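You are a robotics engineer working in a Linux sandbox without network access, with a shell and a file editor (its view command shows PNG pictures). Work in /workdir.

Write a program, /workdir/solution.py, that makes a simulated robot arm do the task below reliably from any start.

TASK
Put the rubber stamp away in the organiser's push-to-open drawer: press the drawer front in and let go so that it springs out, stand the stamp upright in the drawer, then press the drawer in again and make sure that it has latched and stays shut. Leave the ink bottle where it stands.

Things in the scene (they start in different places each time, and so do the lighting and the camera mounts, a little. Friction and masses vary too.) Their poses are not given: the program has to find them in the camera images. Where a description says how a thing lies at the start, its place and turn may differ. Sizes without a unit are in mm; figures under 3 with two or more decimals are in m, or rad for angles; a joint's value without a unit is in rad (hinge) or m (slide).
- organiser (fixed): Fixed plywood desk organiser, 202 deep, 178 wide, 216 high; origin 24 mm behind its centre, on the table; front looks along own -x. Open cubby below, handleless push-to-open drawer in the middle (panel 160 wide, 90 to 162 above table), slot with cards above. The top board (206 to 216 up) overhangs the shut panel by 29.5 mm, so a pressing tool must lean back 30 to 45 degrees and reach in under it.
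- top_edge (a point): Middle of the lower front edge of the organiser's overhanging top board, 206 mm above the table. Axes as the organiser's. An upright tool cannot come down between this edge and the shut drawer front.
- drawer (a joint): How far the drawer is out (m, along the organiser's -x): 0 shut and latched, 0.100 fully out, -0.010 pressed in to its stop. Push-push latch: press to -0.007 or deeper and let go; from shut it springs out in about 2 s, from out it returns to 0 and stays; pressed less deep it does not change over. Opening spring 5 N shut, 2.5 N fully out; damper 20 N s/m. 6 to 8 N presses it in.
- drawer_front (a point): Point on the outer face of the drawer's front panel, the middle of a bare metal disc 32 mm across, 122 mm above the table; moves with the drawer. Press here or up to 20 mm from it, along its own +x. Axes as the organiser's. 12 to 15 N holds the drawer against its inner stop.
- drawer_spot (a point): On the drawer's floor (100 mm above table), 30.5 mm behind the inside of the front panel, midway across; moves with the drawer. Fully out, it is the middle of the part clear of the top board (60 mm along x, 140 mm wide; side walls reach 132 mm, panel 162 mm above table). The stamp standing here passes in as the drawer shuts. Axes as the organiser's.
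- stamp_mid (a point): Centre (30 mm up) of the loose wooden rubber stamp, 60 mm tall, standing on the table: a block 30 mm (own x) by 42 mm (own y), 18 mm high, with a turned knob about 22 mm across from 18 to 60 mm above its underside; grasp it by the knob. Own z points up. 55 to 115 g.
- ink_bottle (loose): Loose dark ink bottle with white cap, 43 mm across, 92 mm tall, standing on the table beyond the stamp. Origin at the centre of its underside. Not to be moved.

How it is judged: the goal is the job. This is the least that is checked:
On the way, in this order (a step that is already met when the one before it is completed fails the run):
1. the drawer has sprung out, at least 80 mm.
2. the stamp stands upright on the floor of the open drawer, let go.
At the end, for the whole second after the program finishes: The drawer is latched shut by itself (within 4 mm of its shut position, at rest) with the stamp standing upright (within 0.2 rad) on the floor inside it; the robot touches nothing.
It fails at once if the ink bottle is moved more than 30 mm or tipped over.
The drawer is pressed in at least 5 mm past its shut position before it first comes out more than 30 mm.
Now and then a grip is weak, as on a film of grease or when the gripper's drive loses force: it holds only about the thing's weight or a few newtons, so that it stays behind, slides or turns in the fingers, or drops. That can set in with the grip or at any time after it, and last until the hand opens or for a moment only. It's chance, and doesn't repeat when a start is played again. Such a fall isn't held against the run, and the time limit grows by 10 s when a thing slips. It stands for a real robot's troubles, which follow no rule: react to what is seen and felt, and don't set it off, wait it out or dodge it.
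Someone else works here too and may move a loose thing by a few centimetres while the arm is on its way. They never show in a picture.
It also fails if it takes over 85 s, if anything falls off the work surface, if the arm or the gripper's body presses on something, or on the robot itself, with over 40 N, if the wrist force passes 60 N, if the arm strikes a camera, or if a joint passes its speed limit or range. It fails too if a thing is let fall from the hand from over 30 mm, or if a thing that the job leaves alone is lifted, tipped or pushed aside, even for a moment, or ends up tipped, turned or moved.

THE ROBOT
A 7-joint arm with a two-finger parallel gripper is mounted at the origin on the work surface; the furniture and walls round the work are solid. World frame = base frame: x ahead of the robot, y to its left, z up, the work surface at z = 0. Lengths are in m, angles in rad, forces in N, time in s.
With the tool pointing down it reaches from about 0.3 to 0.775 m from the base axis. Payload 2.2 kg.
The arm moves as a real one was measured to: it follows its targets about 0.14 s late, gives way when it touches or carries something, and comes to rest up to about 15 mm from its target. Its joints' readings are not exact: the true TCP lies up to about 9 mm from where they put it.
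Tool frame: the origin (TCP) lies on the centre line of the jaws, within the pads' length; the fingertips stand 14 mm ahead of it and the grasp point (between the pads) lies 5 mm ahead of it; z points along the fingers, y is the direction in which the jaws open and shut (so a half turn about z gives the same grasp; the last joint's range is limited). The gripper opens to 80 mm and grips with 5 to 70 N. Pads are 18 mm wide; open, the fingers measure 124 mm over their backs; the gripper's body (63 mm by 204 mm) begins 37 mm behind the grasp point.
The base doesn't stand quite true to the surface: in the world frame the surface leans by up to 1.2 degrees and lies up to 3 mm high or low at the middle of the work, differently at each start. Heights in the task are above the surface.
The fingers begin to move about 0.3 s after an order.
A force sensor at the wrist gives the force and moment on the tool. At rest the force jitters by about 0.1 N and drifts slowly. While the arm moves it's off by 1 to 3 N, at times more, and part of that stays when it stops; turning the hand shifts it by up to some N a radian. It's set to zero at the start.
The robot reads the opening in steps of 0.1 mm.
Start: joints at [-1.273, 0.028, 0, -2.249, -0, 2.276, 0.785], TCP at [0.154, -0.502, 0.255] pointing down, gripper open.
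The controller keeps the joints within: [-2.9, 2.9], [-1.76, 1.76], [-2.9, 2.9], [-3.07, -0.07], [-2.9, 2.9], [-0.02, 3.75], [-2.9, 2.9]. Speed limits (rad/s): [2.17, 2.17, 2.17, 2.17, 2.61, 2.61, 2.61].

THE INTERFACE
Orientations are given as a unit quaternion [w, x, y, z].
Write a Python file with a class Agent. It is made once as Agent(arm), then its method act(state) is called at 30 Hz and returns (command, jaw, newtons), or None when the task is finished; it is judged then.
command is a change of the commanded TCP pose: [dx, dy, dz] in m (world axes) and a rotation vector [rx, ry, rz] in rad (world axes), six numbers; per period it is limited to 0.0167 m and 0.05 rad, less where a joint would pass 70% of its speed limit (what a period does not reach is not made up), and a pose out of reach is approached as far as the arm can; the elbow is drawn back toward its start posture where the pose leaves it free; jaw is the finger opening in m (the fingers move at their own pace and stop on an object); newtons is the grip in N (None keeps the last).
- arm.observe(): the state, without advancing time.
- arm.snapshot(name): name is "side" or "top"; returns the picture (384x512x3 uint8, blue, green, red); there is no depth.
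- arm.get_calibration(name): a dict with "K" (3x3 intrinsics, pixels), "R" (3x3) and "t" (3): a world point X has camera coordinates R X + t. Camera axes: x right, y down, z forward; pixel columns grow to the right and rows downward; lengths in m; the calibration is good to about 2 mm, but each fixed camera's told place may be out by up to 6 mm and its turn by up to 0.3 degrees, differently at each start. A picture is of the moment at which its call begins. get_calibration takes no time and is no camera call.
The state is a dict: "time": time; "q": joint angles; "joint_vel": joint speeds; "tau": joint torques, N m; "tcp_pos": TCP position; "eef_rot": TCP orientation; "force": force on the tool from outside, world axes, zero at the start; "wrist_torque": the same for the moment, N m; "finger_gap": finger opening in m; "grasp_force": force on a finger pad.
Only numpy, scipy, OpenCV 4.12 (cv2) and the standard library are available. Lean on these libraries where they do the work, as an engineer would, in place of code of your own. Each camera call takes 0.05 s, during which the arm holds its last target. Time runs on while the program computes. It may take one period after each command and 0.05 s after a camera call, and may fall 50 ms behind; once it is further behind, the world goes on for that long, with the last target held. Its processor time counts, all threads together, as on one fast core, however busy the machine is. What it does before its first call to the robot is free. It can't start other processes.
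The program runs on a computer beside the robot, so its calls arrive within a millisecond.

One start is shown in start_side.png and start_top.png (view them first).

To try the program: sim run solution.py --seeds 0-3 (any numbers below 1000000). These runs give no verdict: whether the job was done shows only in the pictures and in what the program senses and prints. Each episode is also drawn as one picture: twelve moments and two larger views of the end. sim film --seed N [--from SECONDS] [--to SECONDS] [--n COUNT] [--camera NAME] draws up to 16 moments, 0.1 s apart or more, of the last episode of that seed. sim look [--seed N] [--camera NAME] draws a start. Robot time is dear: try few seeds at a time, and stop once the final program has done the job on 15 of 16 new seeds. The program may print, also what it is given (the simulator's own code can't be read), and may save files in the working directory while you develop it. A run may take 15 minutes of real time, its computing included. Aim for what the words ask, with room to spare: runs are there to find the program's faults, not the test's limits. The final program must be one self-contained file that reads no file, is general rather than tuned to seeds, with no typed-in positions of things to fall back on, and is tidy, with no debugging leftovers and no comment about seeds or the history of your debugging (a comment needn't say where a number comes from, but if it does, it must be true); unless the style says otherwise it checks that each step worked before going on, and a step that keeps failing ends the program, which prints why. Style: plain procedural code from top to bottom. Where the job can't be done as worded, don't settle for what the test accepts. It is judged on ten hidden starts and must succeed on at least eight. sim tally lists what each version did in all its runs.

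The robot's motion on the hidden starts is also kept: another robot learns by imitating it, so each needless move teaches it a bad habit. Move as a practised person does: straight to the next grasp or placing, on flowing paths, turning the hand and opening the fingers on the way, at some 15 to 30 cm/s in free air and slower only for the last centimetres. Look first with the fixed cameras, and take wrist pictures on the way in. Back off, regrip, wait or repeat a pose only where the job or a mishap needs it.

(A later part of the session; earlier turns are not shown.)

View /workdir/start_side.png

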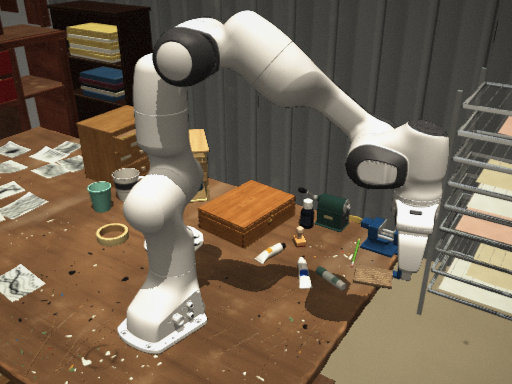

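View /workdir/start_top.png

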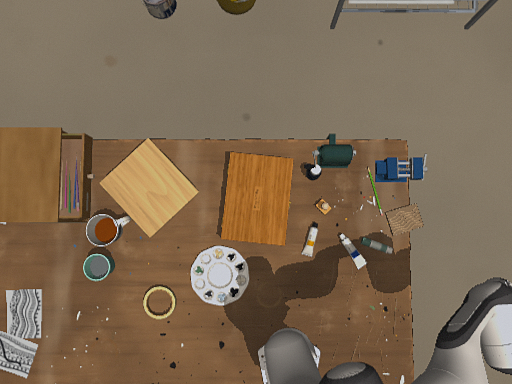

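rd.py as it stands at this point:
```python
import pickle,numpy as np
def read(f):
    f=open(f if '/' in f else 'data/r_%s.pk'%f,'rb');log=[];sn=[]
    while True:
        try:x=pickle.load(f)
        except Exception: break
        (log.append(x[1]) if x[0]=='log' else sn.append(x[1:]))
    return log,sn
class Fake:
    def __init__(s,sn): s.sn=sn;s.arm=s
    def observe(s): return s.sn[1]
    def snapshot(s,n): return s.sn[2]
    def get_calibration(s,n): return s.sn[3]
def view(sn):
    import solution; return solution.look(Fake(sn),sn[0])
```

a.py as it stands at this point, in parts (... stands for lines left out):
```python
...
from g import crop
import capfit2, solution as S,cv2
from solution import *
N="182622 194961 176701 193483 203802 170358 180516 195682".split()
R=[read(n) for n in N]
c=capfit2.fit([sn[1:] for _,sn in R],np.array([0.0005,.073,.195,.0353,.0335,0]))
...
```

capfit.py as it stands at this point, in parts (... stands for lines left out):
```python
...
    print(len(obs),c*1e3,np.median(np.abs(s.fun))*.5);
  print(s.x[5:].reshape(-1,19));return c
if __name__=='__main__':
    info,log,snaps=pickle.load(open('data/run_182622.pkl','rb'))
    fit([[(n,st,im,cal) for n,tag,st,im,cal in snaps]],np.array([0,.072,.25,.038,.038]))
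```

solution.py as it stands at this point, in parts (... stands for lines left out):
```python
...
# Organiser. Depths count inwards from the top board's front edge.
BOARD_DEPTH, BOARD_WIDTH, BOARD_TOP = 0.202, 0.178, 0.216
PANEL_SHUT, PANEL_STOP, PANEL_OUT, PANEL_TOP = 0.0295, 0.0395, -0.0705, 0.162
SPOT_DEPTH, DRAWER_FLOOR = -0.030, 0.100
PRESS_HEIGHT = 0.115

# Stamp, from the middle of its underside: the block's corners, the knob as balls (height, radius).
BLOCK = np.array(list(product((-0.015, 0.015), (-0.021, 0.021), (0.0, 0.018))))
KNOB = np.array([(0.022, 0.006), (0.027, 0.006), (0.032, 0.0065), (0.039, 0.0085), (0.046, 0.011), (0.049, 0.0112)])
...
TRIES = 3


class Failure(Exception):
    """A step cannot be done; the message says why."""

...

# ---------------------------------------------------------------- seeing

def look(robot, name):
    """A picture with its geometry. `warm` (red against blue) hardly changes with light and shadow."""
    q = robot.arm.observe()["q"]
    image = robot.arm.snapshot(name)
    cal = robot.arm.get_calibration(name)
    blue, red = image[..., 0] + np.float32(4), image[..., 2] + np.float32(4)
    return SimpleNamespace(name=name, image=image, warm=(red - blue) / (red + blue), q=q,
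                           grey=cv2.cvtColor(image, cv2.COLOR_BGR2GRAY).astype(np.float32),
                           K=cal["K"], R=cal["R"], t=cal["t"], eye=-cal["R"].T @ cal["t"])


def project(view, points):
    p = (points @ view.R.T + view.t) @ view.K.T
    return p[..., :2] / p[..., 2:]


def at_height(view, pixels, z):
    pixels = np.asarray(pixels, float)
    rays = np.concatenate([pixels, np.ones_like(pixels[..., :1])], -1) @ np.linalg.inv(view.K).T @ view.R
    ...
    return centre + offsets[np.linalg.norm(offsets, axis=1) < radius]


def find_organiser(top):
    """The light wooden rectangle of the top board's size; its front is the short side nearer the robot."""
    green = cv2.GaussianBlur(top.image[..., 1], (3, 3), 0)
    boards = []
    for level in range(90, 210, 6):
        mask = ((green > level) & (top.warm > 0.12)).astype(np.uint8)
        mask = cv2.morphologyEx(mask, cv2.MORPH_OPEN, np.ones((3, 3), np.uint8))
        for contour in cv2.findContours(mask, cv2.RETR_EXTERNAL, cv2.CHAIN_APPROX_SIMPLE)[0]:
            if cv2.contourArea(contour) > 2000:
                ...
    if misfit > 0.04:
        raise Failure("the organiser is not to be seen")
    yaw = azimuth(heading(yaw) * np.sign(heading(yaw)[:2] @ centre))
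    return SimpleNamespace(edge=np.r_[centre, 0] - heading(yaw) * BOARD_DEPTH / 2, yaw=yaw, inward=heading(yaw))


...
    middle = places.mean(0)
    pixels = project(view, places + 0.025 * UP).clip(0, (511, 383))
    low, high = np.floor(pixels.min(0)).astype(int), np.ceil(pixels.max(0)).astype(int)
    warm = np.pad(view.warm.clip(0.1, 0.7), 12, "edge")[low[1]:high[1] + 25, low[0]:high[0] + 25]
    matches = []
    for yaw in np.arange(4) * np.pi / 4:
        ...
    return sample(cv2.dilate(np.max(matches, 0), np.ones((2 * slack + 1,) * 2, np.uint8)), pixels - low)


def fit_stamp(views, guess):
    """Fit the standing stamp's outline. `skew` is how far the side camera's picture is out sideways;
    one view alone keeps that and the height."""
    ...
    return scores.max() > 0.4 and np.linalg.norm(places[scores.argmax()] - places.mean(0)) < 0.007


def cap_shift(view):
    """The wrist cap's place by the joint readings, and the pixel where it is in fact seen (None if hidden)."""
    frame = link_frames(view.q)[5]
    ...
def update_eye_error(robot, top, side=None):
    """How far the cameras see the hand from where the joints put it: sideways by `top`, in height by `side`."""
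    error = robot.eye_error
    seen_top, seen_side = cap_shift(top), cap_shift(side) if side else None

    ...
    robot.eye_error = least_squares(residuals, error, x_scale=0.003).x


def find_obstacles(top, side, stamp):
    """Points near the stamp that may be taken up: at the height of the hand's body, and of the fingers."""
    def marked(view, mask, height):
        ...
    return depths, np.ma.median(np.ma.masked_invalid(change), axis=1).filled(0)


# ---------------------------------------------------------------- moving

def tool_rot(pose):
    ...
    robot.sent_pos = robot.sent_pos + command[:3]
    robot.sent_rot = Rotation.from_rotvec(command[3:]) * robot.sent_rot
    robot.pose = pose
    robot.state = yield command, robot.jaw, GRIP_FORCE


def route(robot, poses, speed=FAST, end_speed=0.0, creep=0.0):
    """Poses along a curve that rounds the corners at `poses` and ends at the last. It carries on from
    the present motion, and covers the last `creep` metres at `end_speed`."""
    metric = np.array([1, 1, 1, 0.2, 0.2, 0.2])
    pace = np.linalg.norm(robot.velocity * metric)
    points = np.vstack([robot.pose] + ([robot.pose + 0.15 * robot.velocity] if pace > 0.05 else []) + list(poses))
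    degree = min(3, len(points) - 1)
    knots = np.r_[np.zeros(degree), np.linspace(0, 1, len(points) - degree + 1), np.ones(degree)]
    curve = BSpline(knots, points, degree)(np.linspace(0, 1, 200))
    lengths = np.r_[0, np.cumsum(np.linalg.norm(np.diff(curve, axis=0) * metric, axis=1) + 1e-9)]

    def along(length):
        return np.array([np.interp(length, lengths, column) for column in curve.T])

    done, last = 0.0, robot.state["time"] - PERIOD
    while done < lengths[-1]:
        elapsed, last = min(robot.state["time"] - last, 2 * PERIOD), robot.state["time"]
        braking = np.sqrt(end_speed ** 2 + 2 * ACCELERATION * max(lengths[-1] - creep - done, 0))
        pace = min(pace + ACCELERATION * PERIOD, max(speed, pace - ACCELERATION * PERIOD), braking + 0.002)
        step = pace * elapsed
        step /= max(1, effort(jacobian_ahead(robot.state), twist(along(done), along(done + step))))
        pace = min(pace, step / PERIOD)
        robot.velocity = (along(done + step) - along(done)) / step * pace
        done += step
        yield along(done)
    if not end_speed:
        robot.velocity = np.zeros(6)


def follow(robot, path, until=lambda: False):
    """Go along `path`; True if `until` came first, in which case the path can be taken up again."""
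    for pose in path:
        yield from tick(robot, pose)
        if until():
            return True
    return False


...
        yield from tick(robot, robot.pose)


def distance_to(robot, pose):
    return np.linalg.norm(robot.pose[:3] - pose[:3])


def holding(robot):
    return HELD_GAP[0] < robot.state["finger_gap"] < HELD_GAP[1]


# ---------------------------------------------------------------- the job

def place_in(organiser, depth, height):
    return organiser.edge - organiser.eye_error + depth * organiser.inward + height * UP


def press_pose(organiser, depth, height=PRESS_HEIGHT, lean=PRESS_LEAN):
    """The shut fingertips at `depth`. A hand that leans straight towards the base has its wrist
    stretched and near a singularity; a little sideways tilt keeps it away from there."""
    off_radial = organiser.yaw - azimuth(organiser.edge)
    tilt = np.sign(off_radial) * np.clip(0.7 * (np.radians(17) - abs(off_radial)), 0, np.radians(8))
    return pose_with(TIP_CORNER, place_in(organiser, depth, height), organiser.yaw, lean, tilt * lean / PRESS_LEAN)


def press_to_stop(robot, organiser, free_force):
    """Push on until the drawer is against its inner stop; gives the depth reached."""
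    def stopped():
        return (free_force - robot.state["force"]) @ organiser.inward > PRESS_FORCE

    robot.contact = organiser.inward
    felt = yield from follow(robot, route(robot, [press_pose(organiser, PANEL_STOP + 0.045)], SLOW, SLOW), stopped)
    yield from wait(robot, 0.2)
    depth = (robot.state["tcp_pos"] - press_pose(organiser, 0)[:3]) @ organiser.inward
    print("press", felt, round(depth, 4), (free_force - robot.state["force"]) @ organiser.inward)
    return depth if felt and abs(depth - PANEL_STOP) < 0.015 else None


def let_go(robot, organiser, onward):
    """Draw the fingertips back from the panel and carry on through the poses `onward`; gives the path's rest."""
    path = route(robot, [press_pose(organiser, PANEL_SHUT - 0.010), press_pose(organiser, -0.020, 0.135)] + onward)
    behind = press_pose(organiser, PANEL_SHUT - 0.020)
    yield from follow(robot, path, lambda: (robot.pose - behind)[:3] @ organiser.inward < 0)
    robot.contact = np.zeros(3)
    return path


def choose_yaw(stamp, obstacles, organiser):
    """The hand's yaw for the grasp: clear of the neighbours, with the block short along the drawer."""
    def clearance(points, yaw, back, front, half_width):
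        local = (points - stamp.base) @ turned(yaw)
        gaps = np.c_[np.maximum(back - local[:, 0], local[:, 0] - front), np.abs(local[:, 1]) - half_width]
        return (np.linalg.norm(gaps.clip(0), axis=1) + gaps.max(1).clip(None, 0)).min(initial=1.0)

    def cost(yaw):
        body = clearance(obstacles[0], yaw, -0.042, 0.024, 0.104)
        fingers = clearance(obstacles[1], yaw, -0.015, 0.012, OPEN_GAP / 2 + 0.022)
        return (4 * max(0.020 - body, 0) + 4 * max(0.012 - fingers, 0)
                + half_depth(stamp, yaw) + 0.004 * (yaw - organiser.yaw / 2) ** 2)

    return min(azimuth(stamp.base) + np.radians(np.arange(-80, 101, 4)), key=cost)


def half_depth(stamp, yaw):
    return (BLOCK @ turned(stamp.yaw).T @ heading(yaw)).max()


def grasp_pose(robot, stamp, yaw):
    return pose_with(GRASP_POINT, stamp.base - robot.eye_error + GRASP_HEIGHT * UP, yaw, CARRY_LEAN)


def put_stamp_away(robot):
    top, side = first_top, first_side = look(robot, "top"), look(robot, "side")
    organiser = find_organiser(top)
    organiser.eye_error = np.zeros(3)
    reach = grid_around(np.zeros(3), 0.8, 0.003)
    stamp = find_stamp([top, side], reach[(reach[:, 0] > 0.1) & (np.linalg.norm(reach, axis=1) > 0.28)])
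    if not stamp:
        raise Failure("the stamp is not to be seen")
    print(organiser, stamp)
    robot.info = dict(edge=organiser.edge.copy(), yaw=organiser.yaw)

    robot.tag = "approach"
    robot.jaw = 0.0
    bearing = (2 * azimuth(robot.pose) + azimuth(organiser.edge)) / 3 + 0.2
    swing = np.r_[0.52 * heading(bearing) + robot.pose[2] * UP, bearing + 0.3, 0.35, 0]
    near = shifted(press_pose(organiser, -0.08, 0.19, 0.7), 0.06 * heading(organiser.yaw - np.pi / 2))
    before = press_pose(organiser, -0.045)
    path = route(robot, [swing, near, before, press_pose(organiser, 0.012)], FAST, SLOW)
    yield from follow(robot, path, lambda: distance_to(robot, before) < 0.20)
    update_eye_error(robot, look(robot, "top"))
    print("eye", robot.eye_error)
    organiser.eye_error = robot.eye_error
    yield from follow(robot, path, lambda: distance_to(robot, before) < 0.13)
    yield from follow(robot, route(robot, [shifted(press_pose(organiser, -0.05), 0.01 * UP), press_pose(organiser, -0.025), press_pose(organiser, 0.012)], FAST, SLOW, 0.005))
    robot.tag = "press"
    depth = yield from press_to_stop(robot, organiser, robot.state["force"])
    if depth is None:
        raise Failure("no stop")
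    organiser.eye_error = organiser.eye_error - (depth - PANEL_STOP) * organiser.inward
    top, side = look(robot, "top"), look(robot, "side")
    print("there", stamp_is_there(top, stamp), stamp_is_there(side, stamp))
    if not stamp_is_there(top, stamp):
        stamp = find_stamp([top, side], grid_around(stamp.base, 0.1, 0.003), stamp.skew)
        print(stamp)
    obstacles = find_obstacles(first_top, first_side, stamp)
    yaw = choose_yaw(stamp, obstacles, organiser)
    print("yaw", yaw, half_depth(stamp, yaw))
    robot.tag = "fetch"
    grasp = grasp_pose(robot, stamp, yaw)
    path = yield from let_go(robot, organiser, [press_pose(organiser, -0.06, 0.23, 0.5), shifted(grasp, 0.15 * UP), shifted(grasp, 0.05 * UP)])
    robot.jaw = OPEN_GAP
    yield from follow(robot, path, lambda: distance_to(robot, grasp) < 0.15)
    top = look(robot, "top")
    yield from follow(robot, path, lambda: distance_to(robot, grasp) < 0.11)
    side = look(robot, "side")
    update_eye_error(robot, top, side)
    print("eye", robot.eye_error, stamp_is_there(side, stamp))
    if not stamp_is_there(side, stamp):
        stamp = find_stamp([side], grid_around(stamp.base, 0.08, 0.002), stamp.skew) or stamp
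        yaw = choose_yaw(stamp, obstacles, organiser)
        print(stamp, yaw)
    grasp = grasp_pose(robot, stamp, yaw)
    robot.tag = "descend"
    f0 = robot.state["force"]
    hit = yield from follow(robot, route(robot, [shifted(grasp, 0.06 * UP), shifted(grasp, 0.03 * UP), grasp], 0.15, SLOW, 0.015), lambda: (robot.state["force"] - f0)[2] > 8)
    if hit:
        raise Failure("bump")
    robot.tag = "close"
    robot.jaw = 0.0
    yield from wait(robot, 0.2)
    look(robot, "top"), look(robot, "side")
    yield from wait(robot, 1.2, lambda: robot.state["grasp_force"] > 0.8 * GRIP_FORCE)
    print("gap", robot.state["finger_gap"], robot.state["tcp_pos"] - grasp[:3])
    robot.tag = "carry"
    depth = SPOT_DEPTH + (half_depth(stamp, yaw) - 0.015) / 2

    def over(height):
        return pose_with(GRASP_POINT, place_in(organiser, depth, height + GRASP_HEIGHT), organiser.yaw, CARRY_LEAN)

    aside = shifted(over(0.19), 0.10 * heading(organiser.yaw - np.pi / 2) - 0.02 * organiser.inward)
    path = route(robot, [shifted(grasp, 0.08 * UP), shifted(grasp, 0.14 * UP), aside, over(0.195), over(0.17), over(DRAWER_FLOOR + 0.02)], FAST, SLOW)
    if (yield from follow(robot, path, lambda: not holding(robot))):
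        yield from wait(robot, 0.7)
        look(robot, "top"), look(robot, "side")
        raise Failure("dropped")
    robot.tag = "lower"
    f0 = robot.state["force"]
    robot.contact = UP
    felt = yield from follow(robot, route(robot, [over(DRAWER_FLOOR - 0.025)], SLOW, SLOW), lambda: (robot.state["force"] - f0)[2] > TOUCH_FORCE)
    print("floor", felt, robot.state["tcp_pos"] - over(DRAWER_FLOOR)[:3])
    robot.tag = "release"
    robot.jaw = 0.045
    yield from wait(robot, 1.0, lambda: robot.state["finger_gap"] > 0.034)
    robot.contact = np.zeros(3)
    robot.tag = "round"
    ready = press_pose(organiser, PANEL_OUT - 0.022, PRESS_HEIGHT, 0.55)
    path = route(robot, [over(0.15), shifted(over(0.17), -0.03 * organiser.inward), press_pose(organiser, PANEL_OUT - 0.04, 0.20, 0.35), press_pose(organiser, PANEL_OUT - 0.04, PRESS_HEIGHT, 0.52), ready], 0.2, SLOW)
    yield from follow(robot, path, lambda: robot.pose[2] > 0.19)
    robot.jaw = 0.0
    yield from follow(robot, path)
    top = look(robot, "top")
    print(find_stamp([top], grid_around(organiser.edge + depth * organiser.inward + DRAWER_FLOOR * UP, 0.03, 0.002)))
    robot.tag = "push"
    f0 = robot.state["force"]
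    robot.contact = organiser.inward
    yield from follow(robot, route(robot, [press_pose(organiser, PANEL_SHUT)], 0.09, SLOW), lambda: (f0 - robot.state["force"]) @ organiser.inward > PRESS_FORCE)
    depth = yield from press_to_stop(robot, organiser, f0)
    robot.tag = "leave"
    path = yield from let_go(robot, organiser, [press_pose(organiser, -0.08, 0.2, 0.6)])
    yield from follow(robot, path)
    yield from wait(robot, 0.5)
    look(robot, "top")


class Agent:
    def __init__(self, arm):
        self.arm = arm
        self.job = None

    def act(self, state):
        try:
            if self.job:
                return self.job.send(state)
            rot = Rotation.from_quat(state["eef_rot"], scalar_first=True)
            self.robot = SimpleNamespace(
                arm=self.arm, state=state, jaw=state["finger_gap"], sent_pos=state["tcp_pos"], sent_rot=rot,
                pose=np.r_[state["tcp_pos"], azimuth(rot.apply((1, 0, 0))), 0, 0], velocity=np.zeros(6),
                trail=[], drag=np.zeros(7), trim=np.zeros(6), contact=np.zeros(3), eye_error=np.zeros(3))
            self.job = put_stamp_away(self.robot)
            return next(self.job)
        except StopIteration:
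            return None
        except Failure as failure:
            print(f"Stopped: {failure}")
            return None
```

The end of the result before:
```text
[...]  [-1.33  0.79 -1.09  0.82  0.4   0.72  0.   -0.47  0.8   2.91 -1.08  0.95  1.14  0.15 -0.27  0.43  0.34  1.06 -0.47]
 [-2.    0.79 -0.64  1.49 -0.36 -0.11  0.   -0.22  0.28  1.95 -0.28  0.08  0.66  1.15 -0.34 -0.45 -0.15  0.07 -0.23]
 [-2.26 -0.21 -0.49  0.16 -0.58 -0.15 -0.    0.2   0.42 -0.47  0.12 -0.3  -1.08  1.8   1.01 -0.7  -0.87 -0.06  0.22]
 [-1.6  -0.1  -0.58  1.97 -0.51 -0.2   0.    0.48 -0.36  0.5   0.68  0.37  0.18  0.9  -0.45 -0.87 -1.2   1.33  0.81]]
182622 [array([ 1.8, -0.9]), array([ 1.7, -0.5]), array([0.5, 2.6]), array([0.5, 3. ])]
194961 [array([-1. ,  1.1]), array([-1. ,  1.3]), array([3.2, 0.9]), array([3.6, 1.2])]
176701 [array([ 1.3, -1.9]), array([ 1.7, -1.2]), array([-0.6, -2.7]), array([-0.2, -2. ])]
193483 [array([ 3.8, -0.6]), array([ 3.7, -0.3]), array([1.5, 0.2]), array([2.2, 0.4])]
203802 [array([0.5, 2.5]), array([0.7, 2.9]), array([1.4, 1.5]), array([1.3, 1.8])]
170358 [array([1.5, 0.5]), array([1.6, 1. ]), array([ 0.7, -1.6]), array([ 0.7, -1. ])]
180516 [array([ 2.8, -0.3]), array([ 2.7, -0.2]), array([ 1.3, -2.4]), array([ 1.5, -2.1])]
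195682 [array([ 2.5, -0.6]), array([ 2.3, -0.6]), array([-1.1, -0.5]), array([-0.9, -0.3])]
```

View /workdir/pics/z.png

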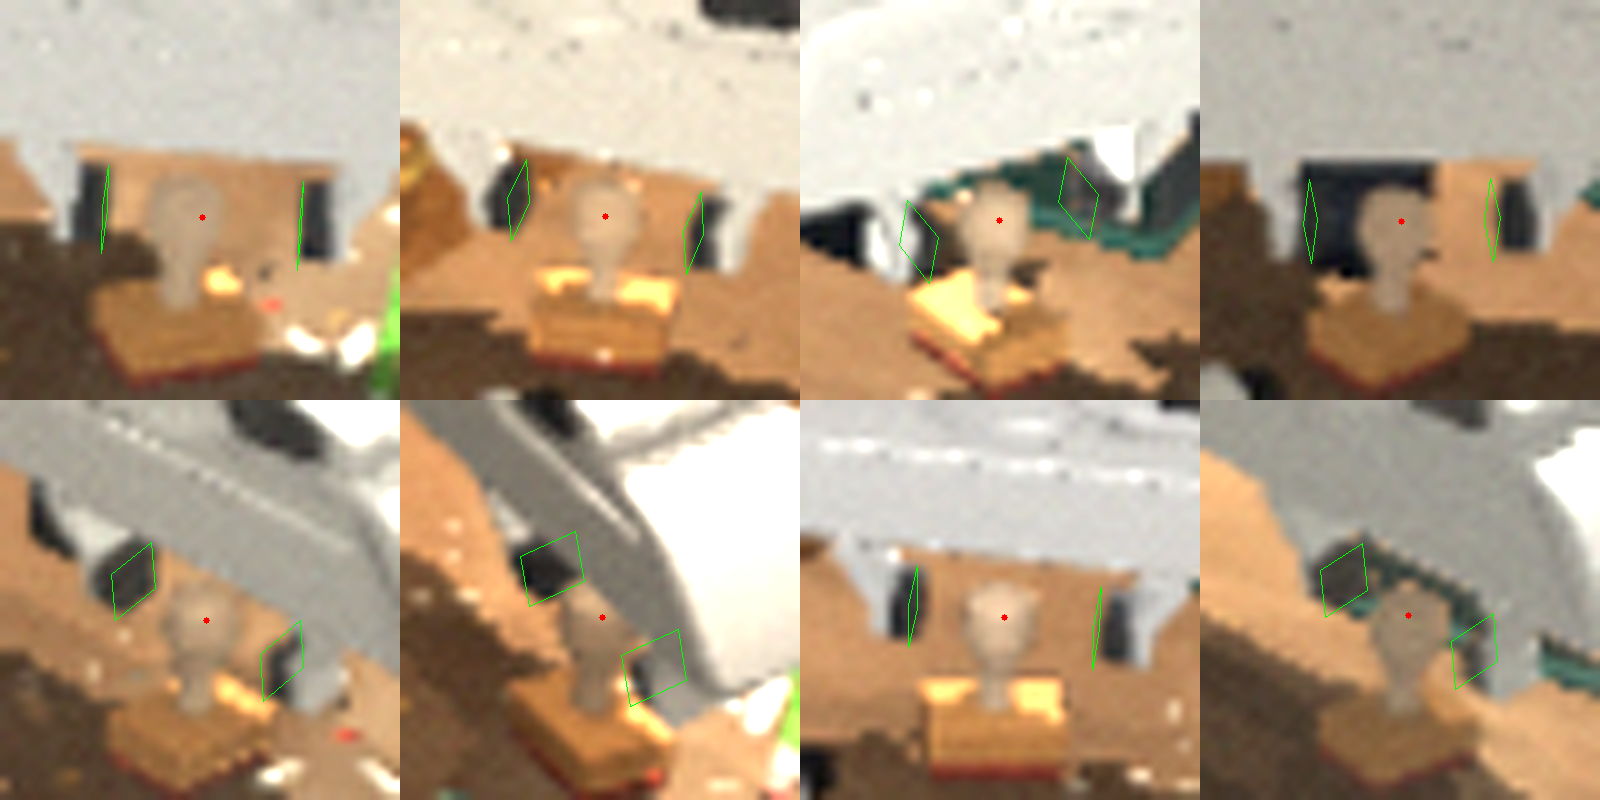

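```bash
cd /workdir; cp solution.py v1.py; python3 - <<'E'
s=open('solution.py').read()
def between(a,b,new):
    global s
    i=s.index(a);j=s.index(b,i+1) if b else len(s);s=s[:i]+new+s[j:]

between('# Stamp, from the middle','class Failure','''# Stamp, from the middle of its underside: the block's corners, the knob as balls (height, radius),
# and the ways it can rest: standing, or lying on a long or a short side of the block.
BLOCK = np.array(list(product((-0.015, 0.015), (-0.021, 0.021), (0.0, 0.018))))
KNOB = np.array([(0.022, 0.006), (0.027, 0.006), (0.032, 0.0065), (0.039, 0.0085), (0.046, 0.011), (0.049, 0.0112)])
STANDING, *LYING = Rotation.from_euler("YZ", [(0, 0), (95, 0), (103, 90)], degrees=True).as_matrix()
GRASP_HEIGHT = 0.048

# Arm: modified Denavit-Hartenberg rows (a, d, alpha), friction and compliance, and the rim of the
# dark wrist cap in link 6's frame.
LINKS = [(0, 0.333, 0), (0, 0, -np.pi / 2), (0, 0.316, np.pi / 2), (0.0825, 0, np.pi / 2),
         (-0.0825, 0.384, -np.pi / 2), (0, 0, np.pi / 2), (0.088, 0, np.pi / 2)]
TCP_REACH = 0.2056
JOINT_SPEED = np.array([2.17] * 4 + [2.61] * 3)
JOINT_FRICTION = np.array([0.6, 2.0, 0.7, 1.25, 0.7, 0.1, 0.35])
JOINT_STIFFNESS = np.diag([40.0, 30, 50, 25, 35, 25, 10])
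TOOL_STIFFNESS = np.diag([375.0, 375, 375, 7.5, 7.5, 7.5])
CAP_CENTRE = np.array([0.0886, 0.0729, 0.0])
CAP_AXES = np.array([[0.0344, -0.0069, 0.0], [0.0, 0.0, 0.0334]])
GRASP_POINT = np.array([0.0, 0.0, 0.005])
TIP_CORNER = np.array([0.009, 0.0, 0.014])

PERIOD, LAG = 1 / 30, 0.15
FAST, SLOW = 0.27, 0.04
SPEEDING_UP, BRAKING, CORNERING = 0.6, 0.35, 0.7
PRESS_LEAN, CARRY_LEAN = np.radians(45), np.radians(12)
TOUCH_FORCE, PRESS_FORCE, JAM_FORCE, CRASH_FORCE = 4.0, 14.0, 22.0, 35.0
GRIP_FORCE = 30.0
OPEN_GAP, RELEASE_GAP, HELD_GAP = 0.056, 0.045, (0.012, 0.028)
TRIES = 4


''')

between('def look(','def project','''def look(robot, name):
    """A picture with its geometry. `warm` is red against blue, which shadows hardly change, counted from
    the table's: the stamp's block is about +0.13, its knob -0.14, the robot and white or dark things -0.3."""
    q = robot.arm.observe()["q"]
    image = robot.arm.snapshot(name)
    cal = robot.arm.get_calibration(name)
    blue, red = image[..., 0] + np.float32(4), image[..., 2] + np.float32(4)
    warm = (red - blue) / (red + blue)
    view = SimpleNamespace(name=name, q=q, grey=cv2.cvtColor(image, cv2.COLOR_BGR2GRAY).astype(np.float32),
                           green=image[..., 1], K=cal["K"], R=cal["R"], t=cal["t"], eye=-cal["R"].T @ cal["t"])
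    if name not in robot.table_warmth:
        robot.table_warmth[name] = np.median(sample(warm, project(view, within_reach(0.03))))
    view.warm = warm - robot.table_warmth[name]
    return view


''')
s=s.replace('''def find_organiser(top):''','''def within_reach(step):
    places = grid_around(np.zeros(3), 0.78, step)
    return places[(places[:, 0] > 0.2) & (np.linalg.norm(places, axis=1) > 0.3)]


def despeckled(mask):
    return cv2.morphologyEx(mask.astype(np.uint8), cv2.MORPH_OPEN, np.ones((3, 3), np.uint8))


def find_organiser(top):''')
s=s.replace("cv2.GaussianBlur(top.image[..., 1],","cv2.GaussianBlur(top.green,")
s=s.replace('''((green > level) & (top.warm > 0.12)).astype(np.uint8)
        mask = cv2.morphologyEx(mask, cv2.MORPH_OPEN, np.ones((3, 3), np.uint8))''','despeckled((green > level) & (top.warm > -0.18))')
s=s.replace('''    return SimpleNamespace(edge=np.r_[centre, 0] - heading(yaw) * BOARD_DEPTH / 2, yaw=yaw, inward=heading(yaw))''','''    return SimpleNamespace(edge=np.r_[centre, 0] - heading(yaw) * BOARD_DEPTH / 2, yaw=yaw, inward=heading(yaw),
                           left=heading(yaw + np.pi / 2), eye_error=np.zeros(3))''')
s=s.replace("view.warm.clip(0.1, 0.7)","view.warm.clip(-0.2, 0.4)")

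between('def fit_stamp(','def cap_shift','''def fit_stamp(views, middle, skew, starts):
    """Fit the stamp's outline around the point `middle`, from each (rest, yaw) in `starts`. `skew` is how
    far the side picture is out sideways. A single view leaves that and the height as they are."""
    def drawn(p, rest):
        rot = turned(p[3]) @ rest
        return [draw_stamp(view, px, p[:3] - 0.025 * rot[:, 2] + sideways(view, p[4]), rot)
                for view, px in zip(views, pixels)]

    def residuals(x, p, rest):
        p[free] = x
        rows = []
        for (block, knob), picture, ground, seen in zip(drawn(p, rest), pictures, grounds, visible):
            own = (picture - ground * (1 - block - knob)) * seen
            shades = [part @ own / (part @ (part * seen) + 1e-6) for part in (block, knob)]
            rows.append(own - seen * (block * np.clip(shades[0], 0.07, 0.2) + knob * np.clip(shades[1], -0.2, -0.09)))
        return np.concatenate(rows)

    def fit(p, rest):
        result = least_squares(residuals, p[free], x_scale=np.array([0.003, 0.003, 0.003, 0.2, 0.003])[free],
                               loss="soft_l1", f_scale=0.04, ftol=1e-3, max_nfev=10, args=(p, rest))
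        p[free] = result.x
        return result, p, rest

    def filled_in(picture, holes):
        levels = (picture * 200 + 128).clip(0, 255).astype(np.uint8).reshape(holes.shape)
        return (cv2.inpaint(levels, holes, 3, cv2.INPAINT_TELEA).ravel() - 128.0) / 200

    def grown(mask, size):
        return cv2.dilate(mask.reshape(35, 35).astype(np.uint8), np.ones((size, size), np.uint8))

    free = [0, 1, 2, 3, 4] if len(views) > 1 else [0, 1, 3]
    pixels = [square(17) + np.round(project(view, middle + sideways(view, skew))) for view in views]
    pictures = [sample(view.warm, px) for view, px in zip(views, pixels)]
    hidden = [grown(picture < -0.23, 3) for picture in pictures]
    visible = [mask.ravel() == 0 for mask in hidden]
    grounds = [filled_in(picture, mask | grown(np.abs(square(17)).max(1) < 13, 1))
               for picture, mask in zip(pictures, hidden)]
    _, p, rest = min((fit(np.r_[middle, yaw, skew], rest) for rest, yaw in starts), key=lambda f: f[0].cost)

    # Once more against the close surroundings, so that neighbouring things do not pull at the outline.
    zones = [grown(block + knob > 0.2, 5) for block, knob in drawn(p, rest)]
    grounds = [filled_in(picture, mask | zone) for picture, mask, zone in zip(pictures, hidden, zones)]
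    result, p, rest = fit(p, rest)
    unexplained = [(row ** 2).sum() / ((seen * (picture - ground) ** 2).sum() + 1e-9) for row, picture, ground, seen
                   in zip(np.split(result.fun, len(views)), pictures, grounds, visible)]
    in_sight = [(block + knob) @ seen / (block + knob).sum() for (block, knob), seen in zip(drawn(p, rest), visible)]
    rot = turned(p[3]) @ rest
    return SimpleNamespace(base=p[:3] - 0.025 * rot[:, 2], rot=rot, yaw=p[3], skew=p[4], standing=rest is STANDING,
                           match=1 - np.mean(unexplained) if min(in_sight) > 0.35 else 0.0)


def sideways(view, skew):
    return view.R[0] * (skew if view.name == "side" else 0.0)


def find_stamp(views, places, skew):
    """The stamp standing at one of `places`, or None."""
    scores = sum(stamp_likeness(view, places + sideways(view, skew), 5 if i else 0) for i, view in enumerate(views))
    for _ in range(3):
        place = places[scores.argmax()]
        stamp = fit_stamp(views, place + 0.025 * UP, skew, [(STANDING, yaw) for yaw in np.radians([0, 60, 120])])
        if stamp.match > GOOD_MATCH:
            return stamp
        scores[np.linalg.norm(places - place, axis=1) < 0.03] = -np.inf
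    return None


def track_stamp(views, stamp, radius):
    """The standing stamp where it was or up to `radius` from there, or None."""
    again = fit_stamp(views, stamp.base + 0.025 * UP, stamp.skew, [(STANDING, stamp.yaw)])
    if again.match > GOOD_MATCH and np.linalg.norm(again.base - stamp.base) < 0.004:
        return stamp
    return find_stamp(views, grid_around(stamp.base, radius, 0.002), stamp.skew)


def find_fallen_stamp(views, first_views, organiser, last):
    """The stamp, standing or lying, wherever the pictures have changed or where it was `last`; or None."""
    changes = [cv2.blur((np.abs(view.warm - first.warm) * (view.warm > -0.23)), (3, 3))
               for view, first in zip(views, first_views)]
    top, side = views
    changed = despeckled(np.maximum(changes[0], 0) > 0.06)
    changed = cv2.morphologyEx(changed, cv2.MORPH_CLOSE, np.ones((5, 5), np.uint8))
    _, _, stats, spots = cv2.connectedComponentsWithStats(changed)
    spots = [spot for spot, area in zip(spots, stats[:, cv2.CC_STAT_AREA]) if 40 < area < 450]
    heights = np.arange(0.005, 0.12, 0.003)
    side_change = cv2.GaussianBlur(changes[1], (0, 0), 4)
    starts = [(STANDING, yaw) for yaw in np.radians([0, 60, 120])] + list(product(LYING, np.arange(6) * np.pi / 3))

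    fits = [fit_stamp(views, last.base + 0.025 * last.rot[:, 2], last.skew, starts)]
    for spot in spots:
        ray = np.array([at_height(top, spot, z) for z in heights])
        if 0.25 < np.linalg.norm(ray[0]) < 0.8 and not over_drawer(organiser, ray[-1]):
            middle = ray[sample(side_change, project(side, ray + sideways(side, last.skew))).argmax()]
            fits.append(fit_stamp(views, middle, last.skew, starts))
    inside = grid_around(organiser.edge + SPOT_DEPTH * organiser.inward + DRAWER_FLOOR * UP, 0.075, 0.003)
    inside = inside[over_drawer(organiser, inside)]
    fits.append(fit_stamp([top], inside[stamp_likeness(top, inside, 0).argmax()] + 0.025 * UP, last.skew, starts))
    stamp = max(fits, key=lambda fit: fit.match)
    return stamp if stamp.match > GOOD_MATCH else None


def over_drawer(organiser, places):
    depth, left = (places - organiser.edge) @ organiser.inward, (places - organiser.edge) @ organiser.left
    return (PANEL_OUT < depth) & (depth < PANEL_SHUT) & (np.abs(left) < DRAWER_WIDTH / 2)


''')
s=s.replace("SPOT_DEPTH, DRAWER_FLOOR = -0.030, 0.100","SPOT_DEPTH, DRAWER_FLOOR, DRAWER_WIDTH = -0.030, 0.100, 0.140").replace("GRASP_HEIGHT = 0.048\n","GRASP_HEIGHT = 0.048\nGOOD_MATCH = 0.55\n").replace("despeckled(np.maximum(changes[0], 0) > 0.06)","despeckled(changes[0] > 0.06)").replace("def cap_shift","def find_cap").replace("cap_shift(","find_cap(")

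between('def find_obstacles','# ---------------------------------------------------------------- moving','''def find_obstacles(views, stamp, organiser):
    """Places near the stamp that may be taken up at the height of the hand's body, and of the fingers."""
    def marked(view, mask, height):
        return sample(despeckled(mask), project(view, places + height * UP)) > 0

    top, side = views
    places = grid_around(stamp.base, 0.20, 0.004)
    places = places[np.linalg.norm(places - stamp.base, axis=1) > 0.035]
    depth, left = (places - organiser.edge) @ organiser.inward, (places - organiser.edge) @ organiser.left
    tall = (depth > PANEL_OUT) & (np.abs(left) < BOARD_WIDTH / 2)
    for height in (0.070, 0.085):
        tall |= marked(top, top.warm < -0.18, height) & marked(side, side.warm < -0.18, height)
    low = tall | marked(top, top.warm > 0.13, 0.06) & (stamp.base[2] < 0.04)
    return places[tall], places[low]


def drawer_travel(top, first_top, organiser):
    """How far the drawer is out, by how far its light wood shows over the darker table; 0 if it does not."""
    depths = np.arange(-0.004, -0.100, -0.002)
    across = np.linspace(-0.065, 0.065, 27)[:, None] * organiser.left
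    pixels = project(top, organiser.edge + PANEL_TOP * UP + depths[:, None, None] * organiser.inward + across)
    lighter = sample(top.grey, pixels) > 1.25 * sample(first_top.grey, pixels)
    wood = lighter & (sample(top.warm, pixels) > -0.15)
    shows = depths[wood.mean(1) > 0.25]
    return PANEL_SHUT - shows.min() if len(shows) > 2 else 0.0


''')

s=s.replace('''    robot.state = yield command, robot.jaw, GRIP_FORCE
''','''    robot.state = yield command, robot.jaw, GRIP_FORCE
    robot.forces = robot.forces[-20:] + [robot.state["force"]]
    if np.linalg.norm(robot.state["force"]) > CRASH_FORCE:
        raise Failure("the hand has run into something")
''')
between('def route(','def follow','''def route(robot, poses, speed=FAST, end_speed=0.0, creep=0.0):
    """Poses along a curve that rounds the corners at `poses` and ends at the last. It carries on from
    the present motion, and covers the last `creep` metres at `end_speed`."""
    metric = np.array([1, 1, 1, 0.2, 0.2, 0.2])
    pace = np.linalg.norm(robot.velocity * metric)
    points = np.vstack([robot.pose] + ([robot.pose + 0.15 * robot.velocity] if pace > 0.1 else []) + list(poses))
    degree = min(3, len(points) - 1)
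    knots = np.r_[np.zeros(degree), np.linspace(0, 1, len(points) - degree + 1), np.ones(degree)]
    curve = BSpline(knots, points, degree)(np.linspace(0, 1, 200))
    lengths = np.r_[0, np.cumsum(np.linalg.norm(np.diff(curve, axis=0) * metric, axis=1) + 1e-9)]
    bend = np.linalg.norm(np.gradient(np.gradient(curve[:, :3], lengths, axis=0), lengths, axis=0), axis=1)
    limits = np.sqrt(CORNERING / (bend + 1e-6)).clip(SLOW, speed)
    limits[lengths >= lengths[-1] - creep] = end_speed
    room = 2 * BRAKING * lengths
    limits = np.minimum.accumulate((limits ** 2 + room)[::-1])[::-1] - room

    def along(length):
        return np.array([np.interp(length, lengths, column) for column in curve.T])

    done, last = 0.0, robot.state["time"] - PERIOD
    while done < lengths[-1]:
        elapsed, last = min(robot.state["time"] - last, 2 * PERIOD), robot.state["time"]
        limit = np.sqrt(max(np.interp(done, lengths, limits), 0)) + 0.002
        pace = np.clip(limit, pace - 1.5 * SPEEDING_UP * PERIOD, pace + SPEEDING_UP * PERIOD)
        step = pace * elapsed
        step /= max(1, effort(jacobian_ahead(robot.state), twist(along(done), along(done + step))))
        pace = min(pace, step / PERIOD)
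        ahead = min(done + step, lengths[-1])
        robot.velocity = (along(ahead) - along(done)) / (ahead - done) * pace
        done = ahead
        yield along(done)
    if not end_speed:
        robot.velocity = np.zeros(6)


''')
between('def distance_to','class Agent','''def distance_to(robot, pose):
    return np.linalg.norm(robot.pose[:3] - pose[:3])


def force_gauge(robot, direction):
    """A function giving the force against a motion along `direction`, zeroed on the last free moments."""
    zero = np.median(robot.forces, axis=0)
    return lambda: (zero - robot.state["force"]) @ direction


def holding(robot):
    return HELD_GAP[0] < robot.state["finger_gap"] < HELD_GAP[1]


# ---------------------------------------------------------------- the drawer

def place_in(organiser, depth, height):
    return organiser.edge - organiser.eye_error + depth * organiser.inward + height * UP


def press_pose(organiser, depth, height=PRESS_HEIGHT, lean=PRESS_LEAN):
    """The shut fingertips at `depth`. A hand that leans straight towards the base has its wrist
    stretched and near a singularity; a little sideways tilt keeps it away from there."""
    off_radial = organiser.yaw - azimuth(organiser.edge)
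    tilt = np.sign(off_radial) * np.clip(0.7 * (np.radians(19) - abs(off_radial)), 0, np.radians(8))
    return pose_with(TIP_CORNER, place_in(organiser, depth, height), organiser.yaw, lean, tilt * lean / PRESS_LEAN)


def fingertip_depth(robot, organiser):
    tip = robot.state["tcp_pos"] + Rotation.from_quat(robot.state["eef_rot"], scalar_first=True).apply(TIP_CORNER)
    return (tip - place_in(organiser, 0, 0)) @ organiser.inward


def reach_shut_panel(robot, organiser):
    """Swing round to the organiser and in under its top board, checking the hand's place on the way."""
    def way_in():
        return [press_pose(organiser, -0.05, PRESS_HEIGHT + 0.01), press_pose(organiser, -0.025),
                press_pose(organiser, PANEL_SHUT - 0.015)]

    robot.jaw = 0.0
    bearing = 0.55 * azimuth(robot.pose) + 0.45 * azimuth(organiser.edge)
    swing = np.r_[np.linalg.norm(organiser.edge) * heading(bearing) + 0.25 * UP, bearing + 0.3, 0.35, 0]
    near = shifted(press_pose(organiser, -0.08, 0.19, 0.7), -0.06 * organiser.left)
    path = route(robot, [swing, near] + way_in(), FAST, SLOW)
    yield from follow(robot, path, lambda: distance_to(robot, way_in()[0]) < 0.20)
    update_eye_error(robot, look(robot, "top"))
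    yield from follow(robot, path, lambda: distance_to(robot, way_in()[0]) < 0.13)
    organiser.eye_error = robot.eye_error
    yield from follow(robot, route(robot, way_in(), FAST, SLOW))


def press_to_stop(robot, organiser, push):
    """Press on until the drawer gives no further; gives how far short of its expected stop that is."""
    def stopped():
        speed = jacobian_ahead(robot.state)[:3] @ robot.state["joint_vel"] @ organiser.inward
        return push() > (PRESS_FORCE if speed < SLOW / 2 else JAM_FORCE)

    robot.contact = organiser.inward
    yield from follow(robot, route(robot, [press_pose(organiser, PANEL_STOP + 0.045)], SLOW, SLOW), stopped)
    yield from wait(robot, 0.1)
    return PANEL_STOP - fingertip_depth(robot, organiser)


def leave_panel(robot, organiser):
    """The poses that draw the fingertips straight back and then up, out of the drawer's way."""
    return [press_pose(organiser, PANEL_SHUT - 0.010), press_pose(organiser, -0.020, 0.135),
            press_pose(organiser, -0.06, 0.22, 0.55)]


def way_to_open_panel(organiser):
    return [press_pose(organiser, PANEL_OUT - 0.035, 0.20, 0.35),
            press_pose(organiser, PANEL_OUT - 0.035, PRESS_HEIGHT, 0.52),
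            press_pose(organiser, PANEL_OUT - 0.018, PRESS_HEIGHT, 0.55)]


def shut_drawer(robot, organiser, first_top):
    """From in front of the open drawer: push it home, ease off feeling whether it follows, then look."""
    push = force_gauge(robot, organiser.inward)
    for _ in range(TRIES):
        robot.contact = organiser.inward
        path = route(robot, [press_pose(organiser, PANEL_SHUT)], 0.09, SLOW)
        yield from follow(robot, path, lambda: push() > JAM_FORCE)
        short = yield from press_to_stop(robot, organiser, push)
        back = press_pose(organiser, PANEL_SHUT - max(short, 0) - 0.025)
        yield from follow(robot, route(robot, [back], 0.08, 0.08))
        robot.contact = np.zeros(3)
        if robot.state["grasp_force"] > 0.5:
            print("The drawer has not latched; pressing again.")
            continue
        yield from follow(robot, route(robot, [press_pose(organiser, -0.025, 0.125), press_pose(organiser, -0.06, 0.18, 0.7)], 0.2))
        yield from wait(robot, 0.3)
        if drawer_travel(look(robot, "top"), first_top, organiser) == 0:
            return
        print("The drawer has come out again.")
        yield from follow(robot, route(robot, way_to_open_panel(organiser), 0.2, SLOW))
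    yield from follow(robot, route(robot, leave_panel(robot, organiser)[1:], 0.2))
    raise Failure("the drawer does not stay shut")


# ---------------------------------------------------------------- the stamp

def half_depth(stamp, yaw):
    """Half the block's extent along `yaw`: along the drawer, once a hand of that yaw has brought it there."""
    return (BLOCK @ turned(stamp.yaw).T @ heading(yaw)).max()


def clearance(points, centre, yaw, back, front, half_width):
    """The distance from `points` to a rectangle round `centre`, negative if one is inside."""
    local = (points - centre) @ turned(yaw)
    gaps = np.c_[np.maximum(back - local[:, 0], local[:, 0] - front), np.abs(local[:, 1]) - half_width]
    return (np.linalg.norm(gaps.clip(0), axis=1) + gaps.max(1).clip(None, 0)).min(initial=1.0)


def choose_yaw(stamp, obstacles, preferred, reluctance):
    """The hand's yaw for the grasp: clear of the neighbours, with the block short along the drawer."""
    def cost(yaw):
        body = clearance(obstacles[0], stamp.base, yaw, -0.042, 0.024, 0.104)
        fingers = clearance(obstacles[1], stamp.base, yaw, -0.015, 0.012, OPEN_GAP / 2 + 0.022)
        return (4 * max(0.020 - body, 0) + 4 * max(0.012 - fingers, 0)
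                + half_depth(stamp, yaw) + reluctance * (yaw - preferred) ** 2)

    return min(azimuth(stamp.base) + np.radians(np.arange(-80, 101, 4)), key=cost)


def grasp_pose(robot, stamp, yaw):
    return pose_with(GRASP_POINT, stamp.base - robot.eye_error + GRASP_HEIGHT * UP, yaw, CARRY_LEAN)


def reach_over_stamp(robot, stamp, yaw, via=()):
    """Bring the open hand over the stamp, measuring its place on the way in; gives the top picture."""
    grasp = grasp_pose(robot, stamp, yaw)
    path = route(robot, [*via, shifted(grasp, 0.15 * UP), shifted(grasp, 0.04 * UP)], FAST, 0.15)
    if robot.contact.any():
        start = robot.pose
        yield from follow(robot, path, lambda: distance_to(robot, start) > 0.035)
        robot.contact = np.zeros(3)
        yield from follow(robot, path, lambda: robot.pose[2] > PANEL_TOP)
    robot.jaw = OPEN_GAP
    yield from follow(robot, path, lambda: distance_to(robot, grasp) < 0.17)
    top = look(robot, "top")
    yield from follow(robot, path, lambda: distance_to(robot, grasp) < 0.13)
    side = look(robot, "side")
    update_eye_error(robot, top, side)
    return top, side


def pick_up(robot, stamp, yaw, obstacles, side):
    """Come down on the knob and grip it, following the stamp if it is moved meanwhile.
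    Gives the stamp as last seen, the hand's yaw, and whether the knob is firmly held."""
    bump = force_gauge(robot, -UP)
    for _ in range(TRIES):
        seen = track_stamp([side], stamp, 0.08) or stamp
        if seen is not stamp:
            print("The stamp has been moved.")
            stamp, yaw = seen, choose_yaw(seen, obstacles, yaw, 0.02)
        grasp = grasp_pose(robot, stamp, yaw)
        # The hand is over the knob and has finished turning before it gets down among the neighbours.
        path = route(robot, [shifted(grasp, height * UP) for height in (0.075, 0.05, 0.025, 0)], 0.17, SLOW, 0.008)
        yield from follow(robot, path, lambda: distance_to(robot, grasp) < 0.055)
        side = look(robot, "side")
        if (track_stamp([side], stamp, 0.06) or stamp) is stamp:
            break
    if (yield from follow(robot, path, lambda: bump() > 2 * TOUCH_FORCE)):
        print("The fingers have met something on the way down.")
        return stamp, yaw, False
    robot.jaw = 0.0
    yield from wait(robot, 1.3, lambda: robot.state["grasp_force"] > 0.8 * GRIP_FORCE)
    return stamp, yaw, holding(robot) and robot.state["grasp_force"] > 0.5 * GRIP_FORCE


def stand_in_drawer(robot, stamp, yaw, organiser):
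    """Carry the stamp over, set it on the drawer's floor, let go and come round to the front of the panel.
    True if it is then seen standing there."""
    depth = SPOT_DEPTH + (half_depth(stamp, yaw) - 0.015) / 2
    spot = depth * organiser.inward - 0.012 * organiser.left

    def over(height):
        place = place_in(organiser, 0, height + GRASP_HEIGHT) + spot
        return pose_with(GRASP_POINT, place, organiser.yaw, CARRY_LEAN)

    def lost():
        return not holding(robot)

    aside = shifted(over(0.19), -0.10 * organiser.left - 0.02 * organiser.inward)
    lift = max(0.07, min(0.14, aside[2] - robot.pose[2]))
    poses = [shifted(robot.pose, 0.06 * UP), shifted(robot.pose, lift * UP), aside,
             over(0.19), over(0.165), over(DRAWER_FLOOR + 0.015)]
    if (yield from follow(robot, route(robot, poses, FAST, SLOW, 0.005), lost)):
        print("The stamp has slipped from the fingers.")
        return False
    support = force_gauge(robot, -UP)
    robot.contact = UP
    path = route(robot, [over(DRAWER_FLOOR - 0.025)], SLOW, SLOW)
    yield from follow(robot, path, lambda: support() > TOUCH_FORCE or lost())
    robot.jaw = RELEASE_GAP
    yield from wait(robot, 1.0, lambda: robot.state["finger_gap"] > RELEASE_GAP - 0.012)
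    robot.contact = np.zeros(3)

    clear = over(DRAWER_FLOOR + 0.04)
    poses = [clear, shifted(clear, 0.015 * UP - 0.03 * organiser.inward)] + way_to_open_panel(organiser)
    path = route(robot, poses, 0.2, SLOW)
    yield from follow(robot, path, lambda: robot.pose[2] > clear[2])
    robot.jaw = 0.0
    yield from follow(robot, path)
    starts = [(STANDING, stamp.yaw - yaw + organiser.yaw)]
    placed = fit_stamp([look(robot, "top")], organiser.edge + spot + (DRAWER_FLOOR + 0.025) * UP, 0.0, starts)
    print("placed", placed.match, (placed.base - organiser.edge - spot) @ turned(organiser.yaw))
    if placed.match < GOOD_MATCH:
        print("The stamp is not seen standing in the drawer.")
    return placed.match >= GOOD_MATCH


def find_again(robot, stamp, organiser, first_views):
    """After a miss or a slip: open the hand, lift it and find the stamp, stepping aside to see if need be."""
    robot.jaw = OPEN_GAP
    near = np.linalg.norm(robot.pose[:2] - stamp.base[:2]) < 0.05
    if robot.state["grasp_force"] > 0:
        yield from wait(robot, 0.8, lambda: robot.state["finger_gap"] > RELEASE_GAP - 0.012)
    raised = robot.pose.copy()
    raised[2] = max(raised[2], stamp.base[2] + 0.13 if near else 0.25)
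    if near:
        yield from follow(robot, route(robot, [shifted(raised, 0.005 * UP)], 0.2))
        yield from wait(robot, 0.2)
        seen = track_stamp([look(robot, "side")], stamp, 0.02)
        if seen:
            return seen, None
    bearing = min(azimuth(robot.pose), 0.2) - 0.65
    aside = np.r_[0.5 * heading(bearing) + 0.28 * UP, bearing, 0, 0]
    yield from follow(robot, route(robot, [shifted(raised, 0.02 * UP), aside]))
    yield from wait(robot, LAG)
    views = look(robot, "top"), look(robot, "side")
    seen = find_fallen_stamp(views, first_views, organiser, stamp)
    if not seen:
        raise Failure("the stamp has fallen where it cannot be seen")
    return seen, views


# ---------------------------------------------------------------- the job

def put_stamp_away(robot):
    first_views = look(robot, "top"), look(robot, "side")
    organiser = find_organiser(first_views[0])
    stamp = find_stamp(first_views, within_reach(0.003), 0.0)
    if not stamp:
        raise Failure("the stamp is not to be seen")
    robot.info = dict(edge=organiser.edge.copy(), yaw=organiser.yaw)

    # Press the drawer so that it springs out, and see that it has while reaching for the stamp.
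    for _ in range(TRIES):
        yield from reach_shut_panel(robot, organiser)
        short = yield from press_to_stop(robot, organiser, force_gauge(robot, organiser.inward))
        print("short", short)
        if abs(short) < 0.007:
            organiser.eye_error = organiser.eye_error + short * organiser.inward
        views = look(robot, "top"), look(robot, "side")
        stamp = track_stamp(views, stamp, 0.10) or stamp
        obstacles = find_obstacles(views, stamp, organiser)
        yaw = choose_yaw(stamp, obstacles, organiser.yaw / 2, 0.004)
        top, side = yield from reach_over_stamp(robot, stamp, yaw, leave_panel(robot, organiser))
        travel = drawer_travel(top, first_views[0], organiser)
        if travel < 0.09:
            yield from follow(robot, route(robot, [shifted(grasp_pose(robot, stamp, yaw), 0.10 * UP)]))
            yield from wait(robot, 1.0)
            travel = drawer_travel(look(robot, "top"), first_views[0], organiser)
        print("travel", travel, "yaw", yaw, half_depth(stamp, yaw), robot.eye_error)
        if travel >= 0.09:
            break
        if travel > 0:
            raise Failure("the drawer sticks part of the way out")
        print("The drawer has not come out.")
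    else:
        raise Failure("the drawer does not spring out")

    # Stand the stamp in it.
    for _ in range(TRIES):
        stamp, yaw, held = yield from pick_up(robot, stamp, yaw, obstacles, side)
        print("held", held, robot.state["finger_gap"], robot.state["grasp_force"])
        if held and (yield from stand_in_drawer(robot, stamp, yaw, organiser)):
            break
        stamp, views = yield from find_again(robot, stamp, organiser, first_views)
        print(stamp)
        if not stamp.standing:
            raise Failure("the stamp has fallen over")
        if over_drawer(organiser, stamp.base):
            robot.jaw = 0.0
            yield from follow(robot, route(robot, way_to_open_panel(organiser), FAST, SLOW))
            break
        if views:
            obstacles = find_obstacles(views, stamp, organiser)
            yaw = choose_yaw(stamp, obstacles, organiser.yaw / 2, 0.004)
            _, side = yield from reach_over_stamp(robot, stamp, yaw)
        else:
            side = look(robot, "side")
    else:
        raise Failure("the stamp could not be brought into the drawer")

    yield from shut_drawer(robot, organiser, first_views[0])
    print("The stamp is put away and the drawer has latched.")


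''')
s=s.replace("trail=[], ","trail=[], forces=[], table_warmth={}, ").replace("leave_panel(robot, organiser)","leave_panel(organiser)")
open('solution.py','w').write(s)
E
cat >> rd.py <<'E'
def views(sns):
    import solution
    tw={};out=[]
    for sn in sns:
        f=Fake(sn);f.table_warmth=tw;v=solution.look(f,sn[0]);v.image=sn[2];v.st=sn[1];out.append(v)
    return out,tw
E
cat > a.py <<'E'
from rd import *
from solution import *
import time
np.set_printoptions(precision=4,suppress=True,linewidth=150)
N="182622 194961 176701 193483 203802 170358 180516 195682".split()
f=lambda s:None if s is None else '%s y%.2f sk%.4f m%.2f %s'%(s.base,s.yaw%np.pi,s.skew,s.match,s.standing)
for n in N:
    log,sn=read(n);v,tw=views(sn);print(n,tw)
    t=time.time();o=find_organiser(v[0]);s=find_stamp(v[:2],within_reach(.003),0.);print(' first',f(s),'%.3f'%(time.time()-t))
    for ks in((3,4),(6,),(8,)):
        t=time.time();a=fit_stamp([v[k] for k in ks],s.base+.025*UP,s.skew,[(STANDING,s.yaw)]);t1=time.time()-t;s2=track_stamp([v[k] for k in ks],s,.08);print(' ',ks,f(a),'same' if s2 is s else f(s2),'%.3f'%t1);s=s2 or s
    print('  travel',drawer_travel(v[5],v[0],o),drawer_travel(v[10],v[0],o))
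    ALL=list(product(LYING,np.arange(6)*np.pi/3))
    for st in ([(STANDING,y) for y in (0,1,2)],ALL):
        a=fit_stamp([v[9]],o.edge-.027*o.inward+.125*UP,0,st);print('  drawer',f(a),(a.base-o.edge)@turned(o.yaw))
import pickle
info,log,snaps=pickle.load(open('data/run_182622.pkl','rb'));v,_=views([(n,st,im,cal) for n,tag,st,im,cal in snaps]);o=find_organiser(v[0])
print(f(fit_stamp([v[16]],o.edge-.027*o.inward+.125*UP,0,[(STANDING,0)])),f(fit_stamp([v[16]],o.edge-.02*o.inward-.03*o.left+.125*UP,0,[(STANDING,y) for y in (0,1,2)])),drawer_travel(v[16],v[0],o),drawer_travel(v[18],v[0],o))
E
OMP_NUM_THREADS=1 python3 a.py
```

```text
182622 {'top': np.float32(0.25185254), 'side': np.float32(0.17983136)}
 first [ 0.4333 -0.2261 -0.009 ] y0.81 sk-0.0071 m0.79 True 0.149
  (3, 4) [ 0.4333 -0.2261 -0.0088] y0.81 sk-0.0071 m0.80 True same 0.029
  (6,) [ 0.4333 -0.2262 -0.009 ] y0.82 sk-0.0071 m0.76 True same 0.006
  (8,) [ 0.4335 -0.2258 -0.009 ] y0.80 sk-0.0071 m0.66 True same 0.008
  travel 0.0995 0.0
  drawer [0.4489 0.2384 0.1   ] y1.20 sk0.0000 m0.82 True [-0.0246  0.0024  0.1   ]
  drawer [0.416  0.2307 0.1306] y0.25 sk0.0000 m0.29 False [-0.0548  0.0176  0.1306]
194961 {'top': np.float32(0.28263348), 'side': np.float32(0.22621337)}
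 first [ 0.4422 -0.0616 -0.0033] y0.37 sk0.0129 m0.70 True 0.163
  (3, 4) [ 0.4422 -0.0616 -0.003 ] y0.37 sk0.0133 m0.76 True same 0.015
  (6,) [ 0.4435 -0.0614 -0.0033] y0.41 sk0.0129 m0.72 True same 0.009
  (8,) [ 0.4435 -0.0617 -0.0033] y0.38 sk0.0129 m0.47 True [ 0.5209 -0.1029 -0.0033] y1.00 sk0.0129 m0.70 True 0.009
  travel 0.0995 0.0
  drawer [0.4555 0.2903 0.1   ] y1.10 sk0.0000 m0.82 True [-0.0273 -0.0015  0.1   ]
  drawer [0.424  0.2658 0.1306] y0.71 sk0.0000 m0.31 False [-0.0658  0.0092  0.1306]
176701 {'top': np.float32(0.25195482), 'side': np.float32(0.18313535)}
 first [ 0.475  -0.1534  0.0034] y2.68 sk-0.0057 m0.77 True 0.125
  (3, 4) [ 0.4751 -0.1535  0.0032] y2.67 sk-0.0065 m0.76 True same 0.025
  (6,) [ 0.4916 -0.162   0.0034] y2.62 sk-0.0057 m0.59 True [ 0.4922 -0.1618  0.0034] y2.61 sk-0.0057 m0.63 True 0.021
  (8,) [ 0.4928 -0.1611  0.0034] y2.66 sk-0.0057 m0.68 True same 0.009
  travel 0.1015 0.0
  drawer [0.4116 0.2774 0.1   ] y2.40 sk0.0000 m0.77 True [-0.025   0.0013  0.1   ]
  drawer [0.44   0.2934 0.1306] y0.43 sk0.0000 m0.24 False [ 0.0069 -0.0054  0.1306]
193483 {'top': np.float32(0.24351493), 'side': np.float32(0.1886776)}
 first [ 0.4558 -0.1222 -0.0026] y1.31 sk-0.0021 m0.70 True 0.115
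  (3, 4) [ 0.4561 -0.1233  0.0017] y1.84 sk-0.0090 m-0.62 True [ 0.443  -0.1005 -0.0022] y1.31 sk-0.0023 m0.74 True 0.041
  (6,) [ 0.4423 -0.1011 -0.0022] y1.34 sk-0.0023 m0.74 True same 0.009
  (8,) [ 0.4433 -0.1003 -0.0022] y1.25 sk-0.0023 m0.72 True same 0.007
  travel 0.0995 0.0
  drawer [0.4537 0.2698 0.1   ] y1.52 sk0.0000 m0.86 True [-0.0259  0.0014  0.1   ]
  drawer [0.4157 0.2482 0.1306] y0.57 sk0.0000 m0.00 False [-0.0669  0.0169  0.1306]
203802 {'top': np.float32(0.25702438), 'side': np.float32(0.16699629)}
 first [ 0.4238 -0.2006  0.0036] y1.24 sk0.0041 m0.58 True 0.105
  (3, 4) [ 0.4237 -0.2007  0.0036] y1.23 sk0.0042 m0.59 True same 0.014
  (6,) [ 0.4238 -0.2007  0.0036] y1.29 sk0.0041 m0.41 True [ 0.4743 -0.1326  0.0036] y2.93 sk0.0041 m0.63 True 0.006
  (8,) [ 0.4568 -0.1499  0.0036] y2.64 sk0.0041 m0.32 True [ 0.475  -0.1776  0.0036] y2.85 sk0.0041 m0.60 True 0.016
  travel 0.0975 0.0
  drawer [0.391  0.2798 0.1   ] y2.24 sk0.0000 m0.86 True [-0.0275 -0.0004  0.1   ]
  drawer [0.4016 0.2658 0.1272] y2.19 sk0.0000 m0.42 False [-0.0291 -0.0178  0.1272]
170358 {'top': np.float32(0.2696062), 'side': np.float32(0.15846644)}
 first None 0.274
Traceback (most recent call last):
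  File "/workdir/a.py", line 11, in <module>
    t=time.time();a=fit_stamp([v[k] for k in ks],s.base+.025*UP,s.skew,[(STANDING,s.yaw)]);t1=time.time()-t;s2=track_stamp([v[k] for k in ks],s,.08);print(' ',ks,f(a),'same' if s2 is s else f(s2),'%.3f'%t1);s=s2 or s
                                                 ^^^^^^
AttributeError: 'NoneType' object has no attribute 'base'
```

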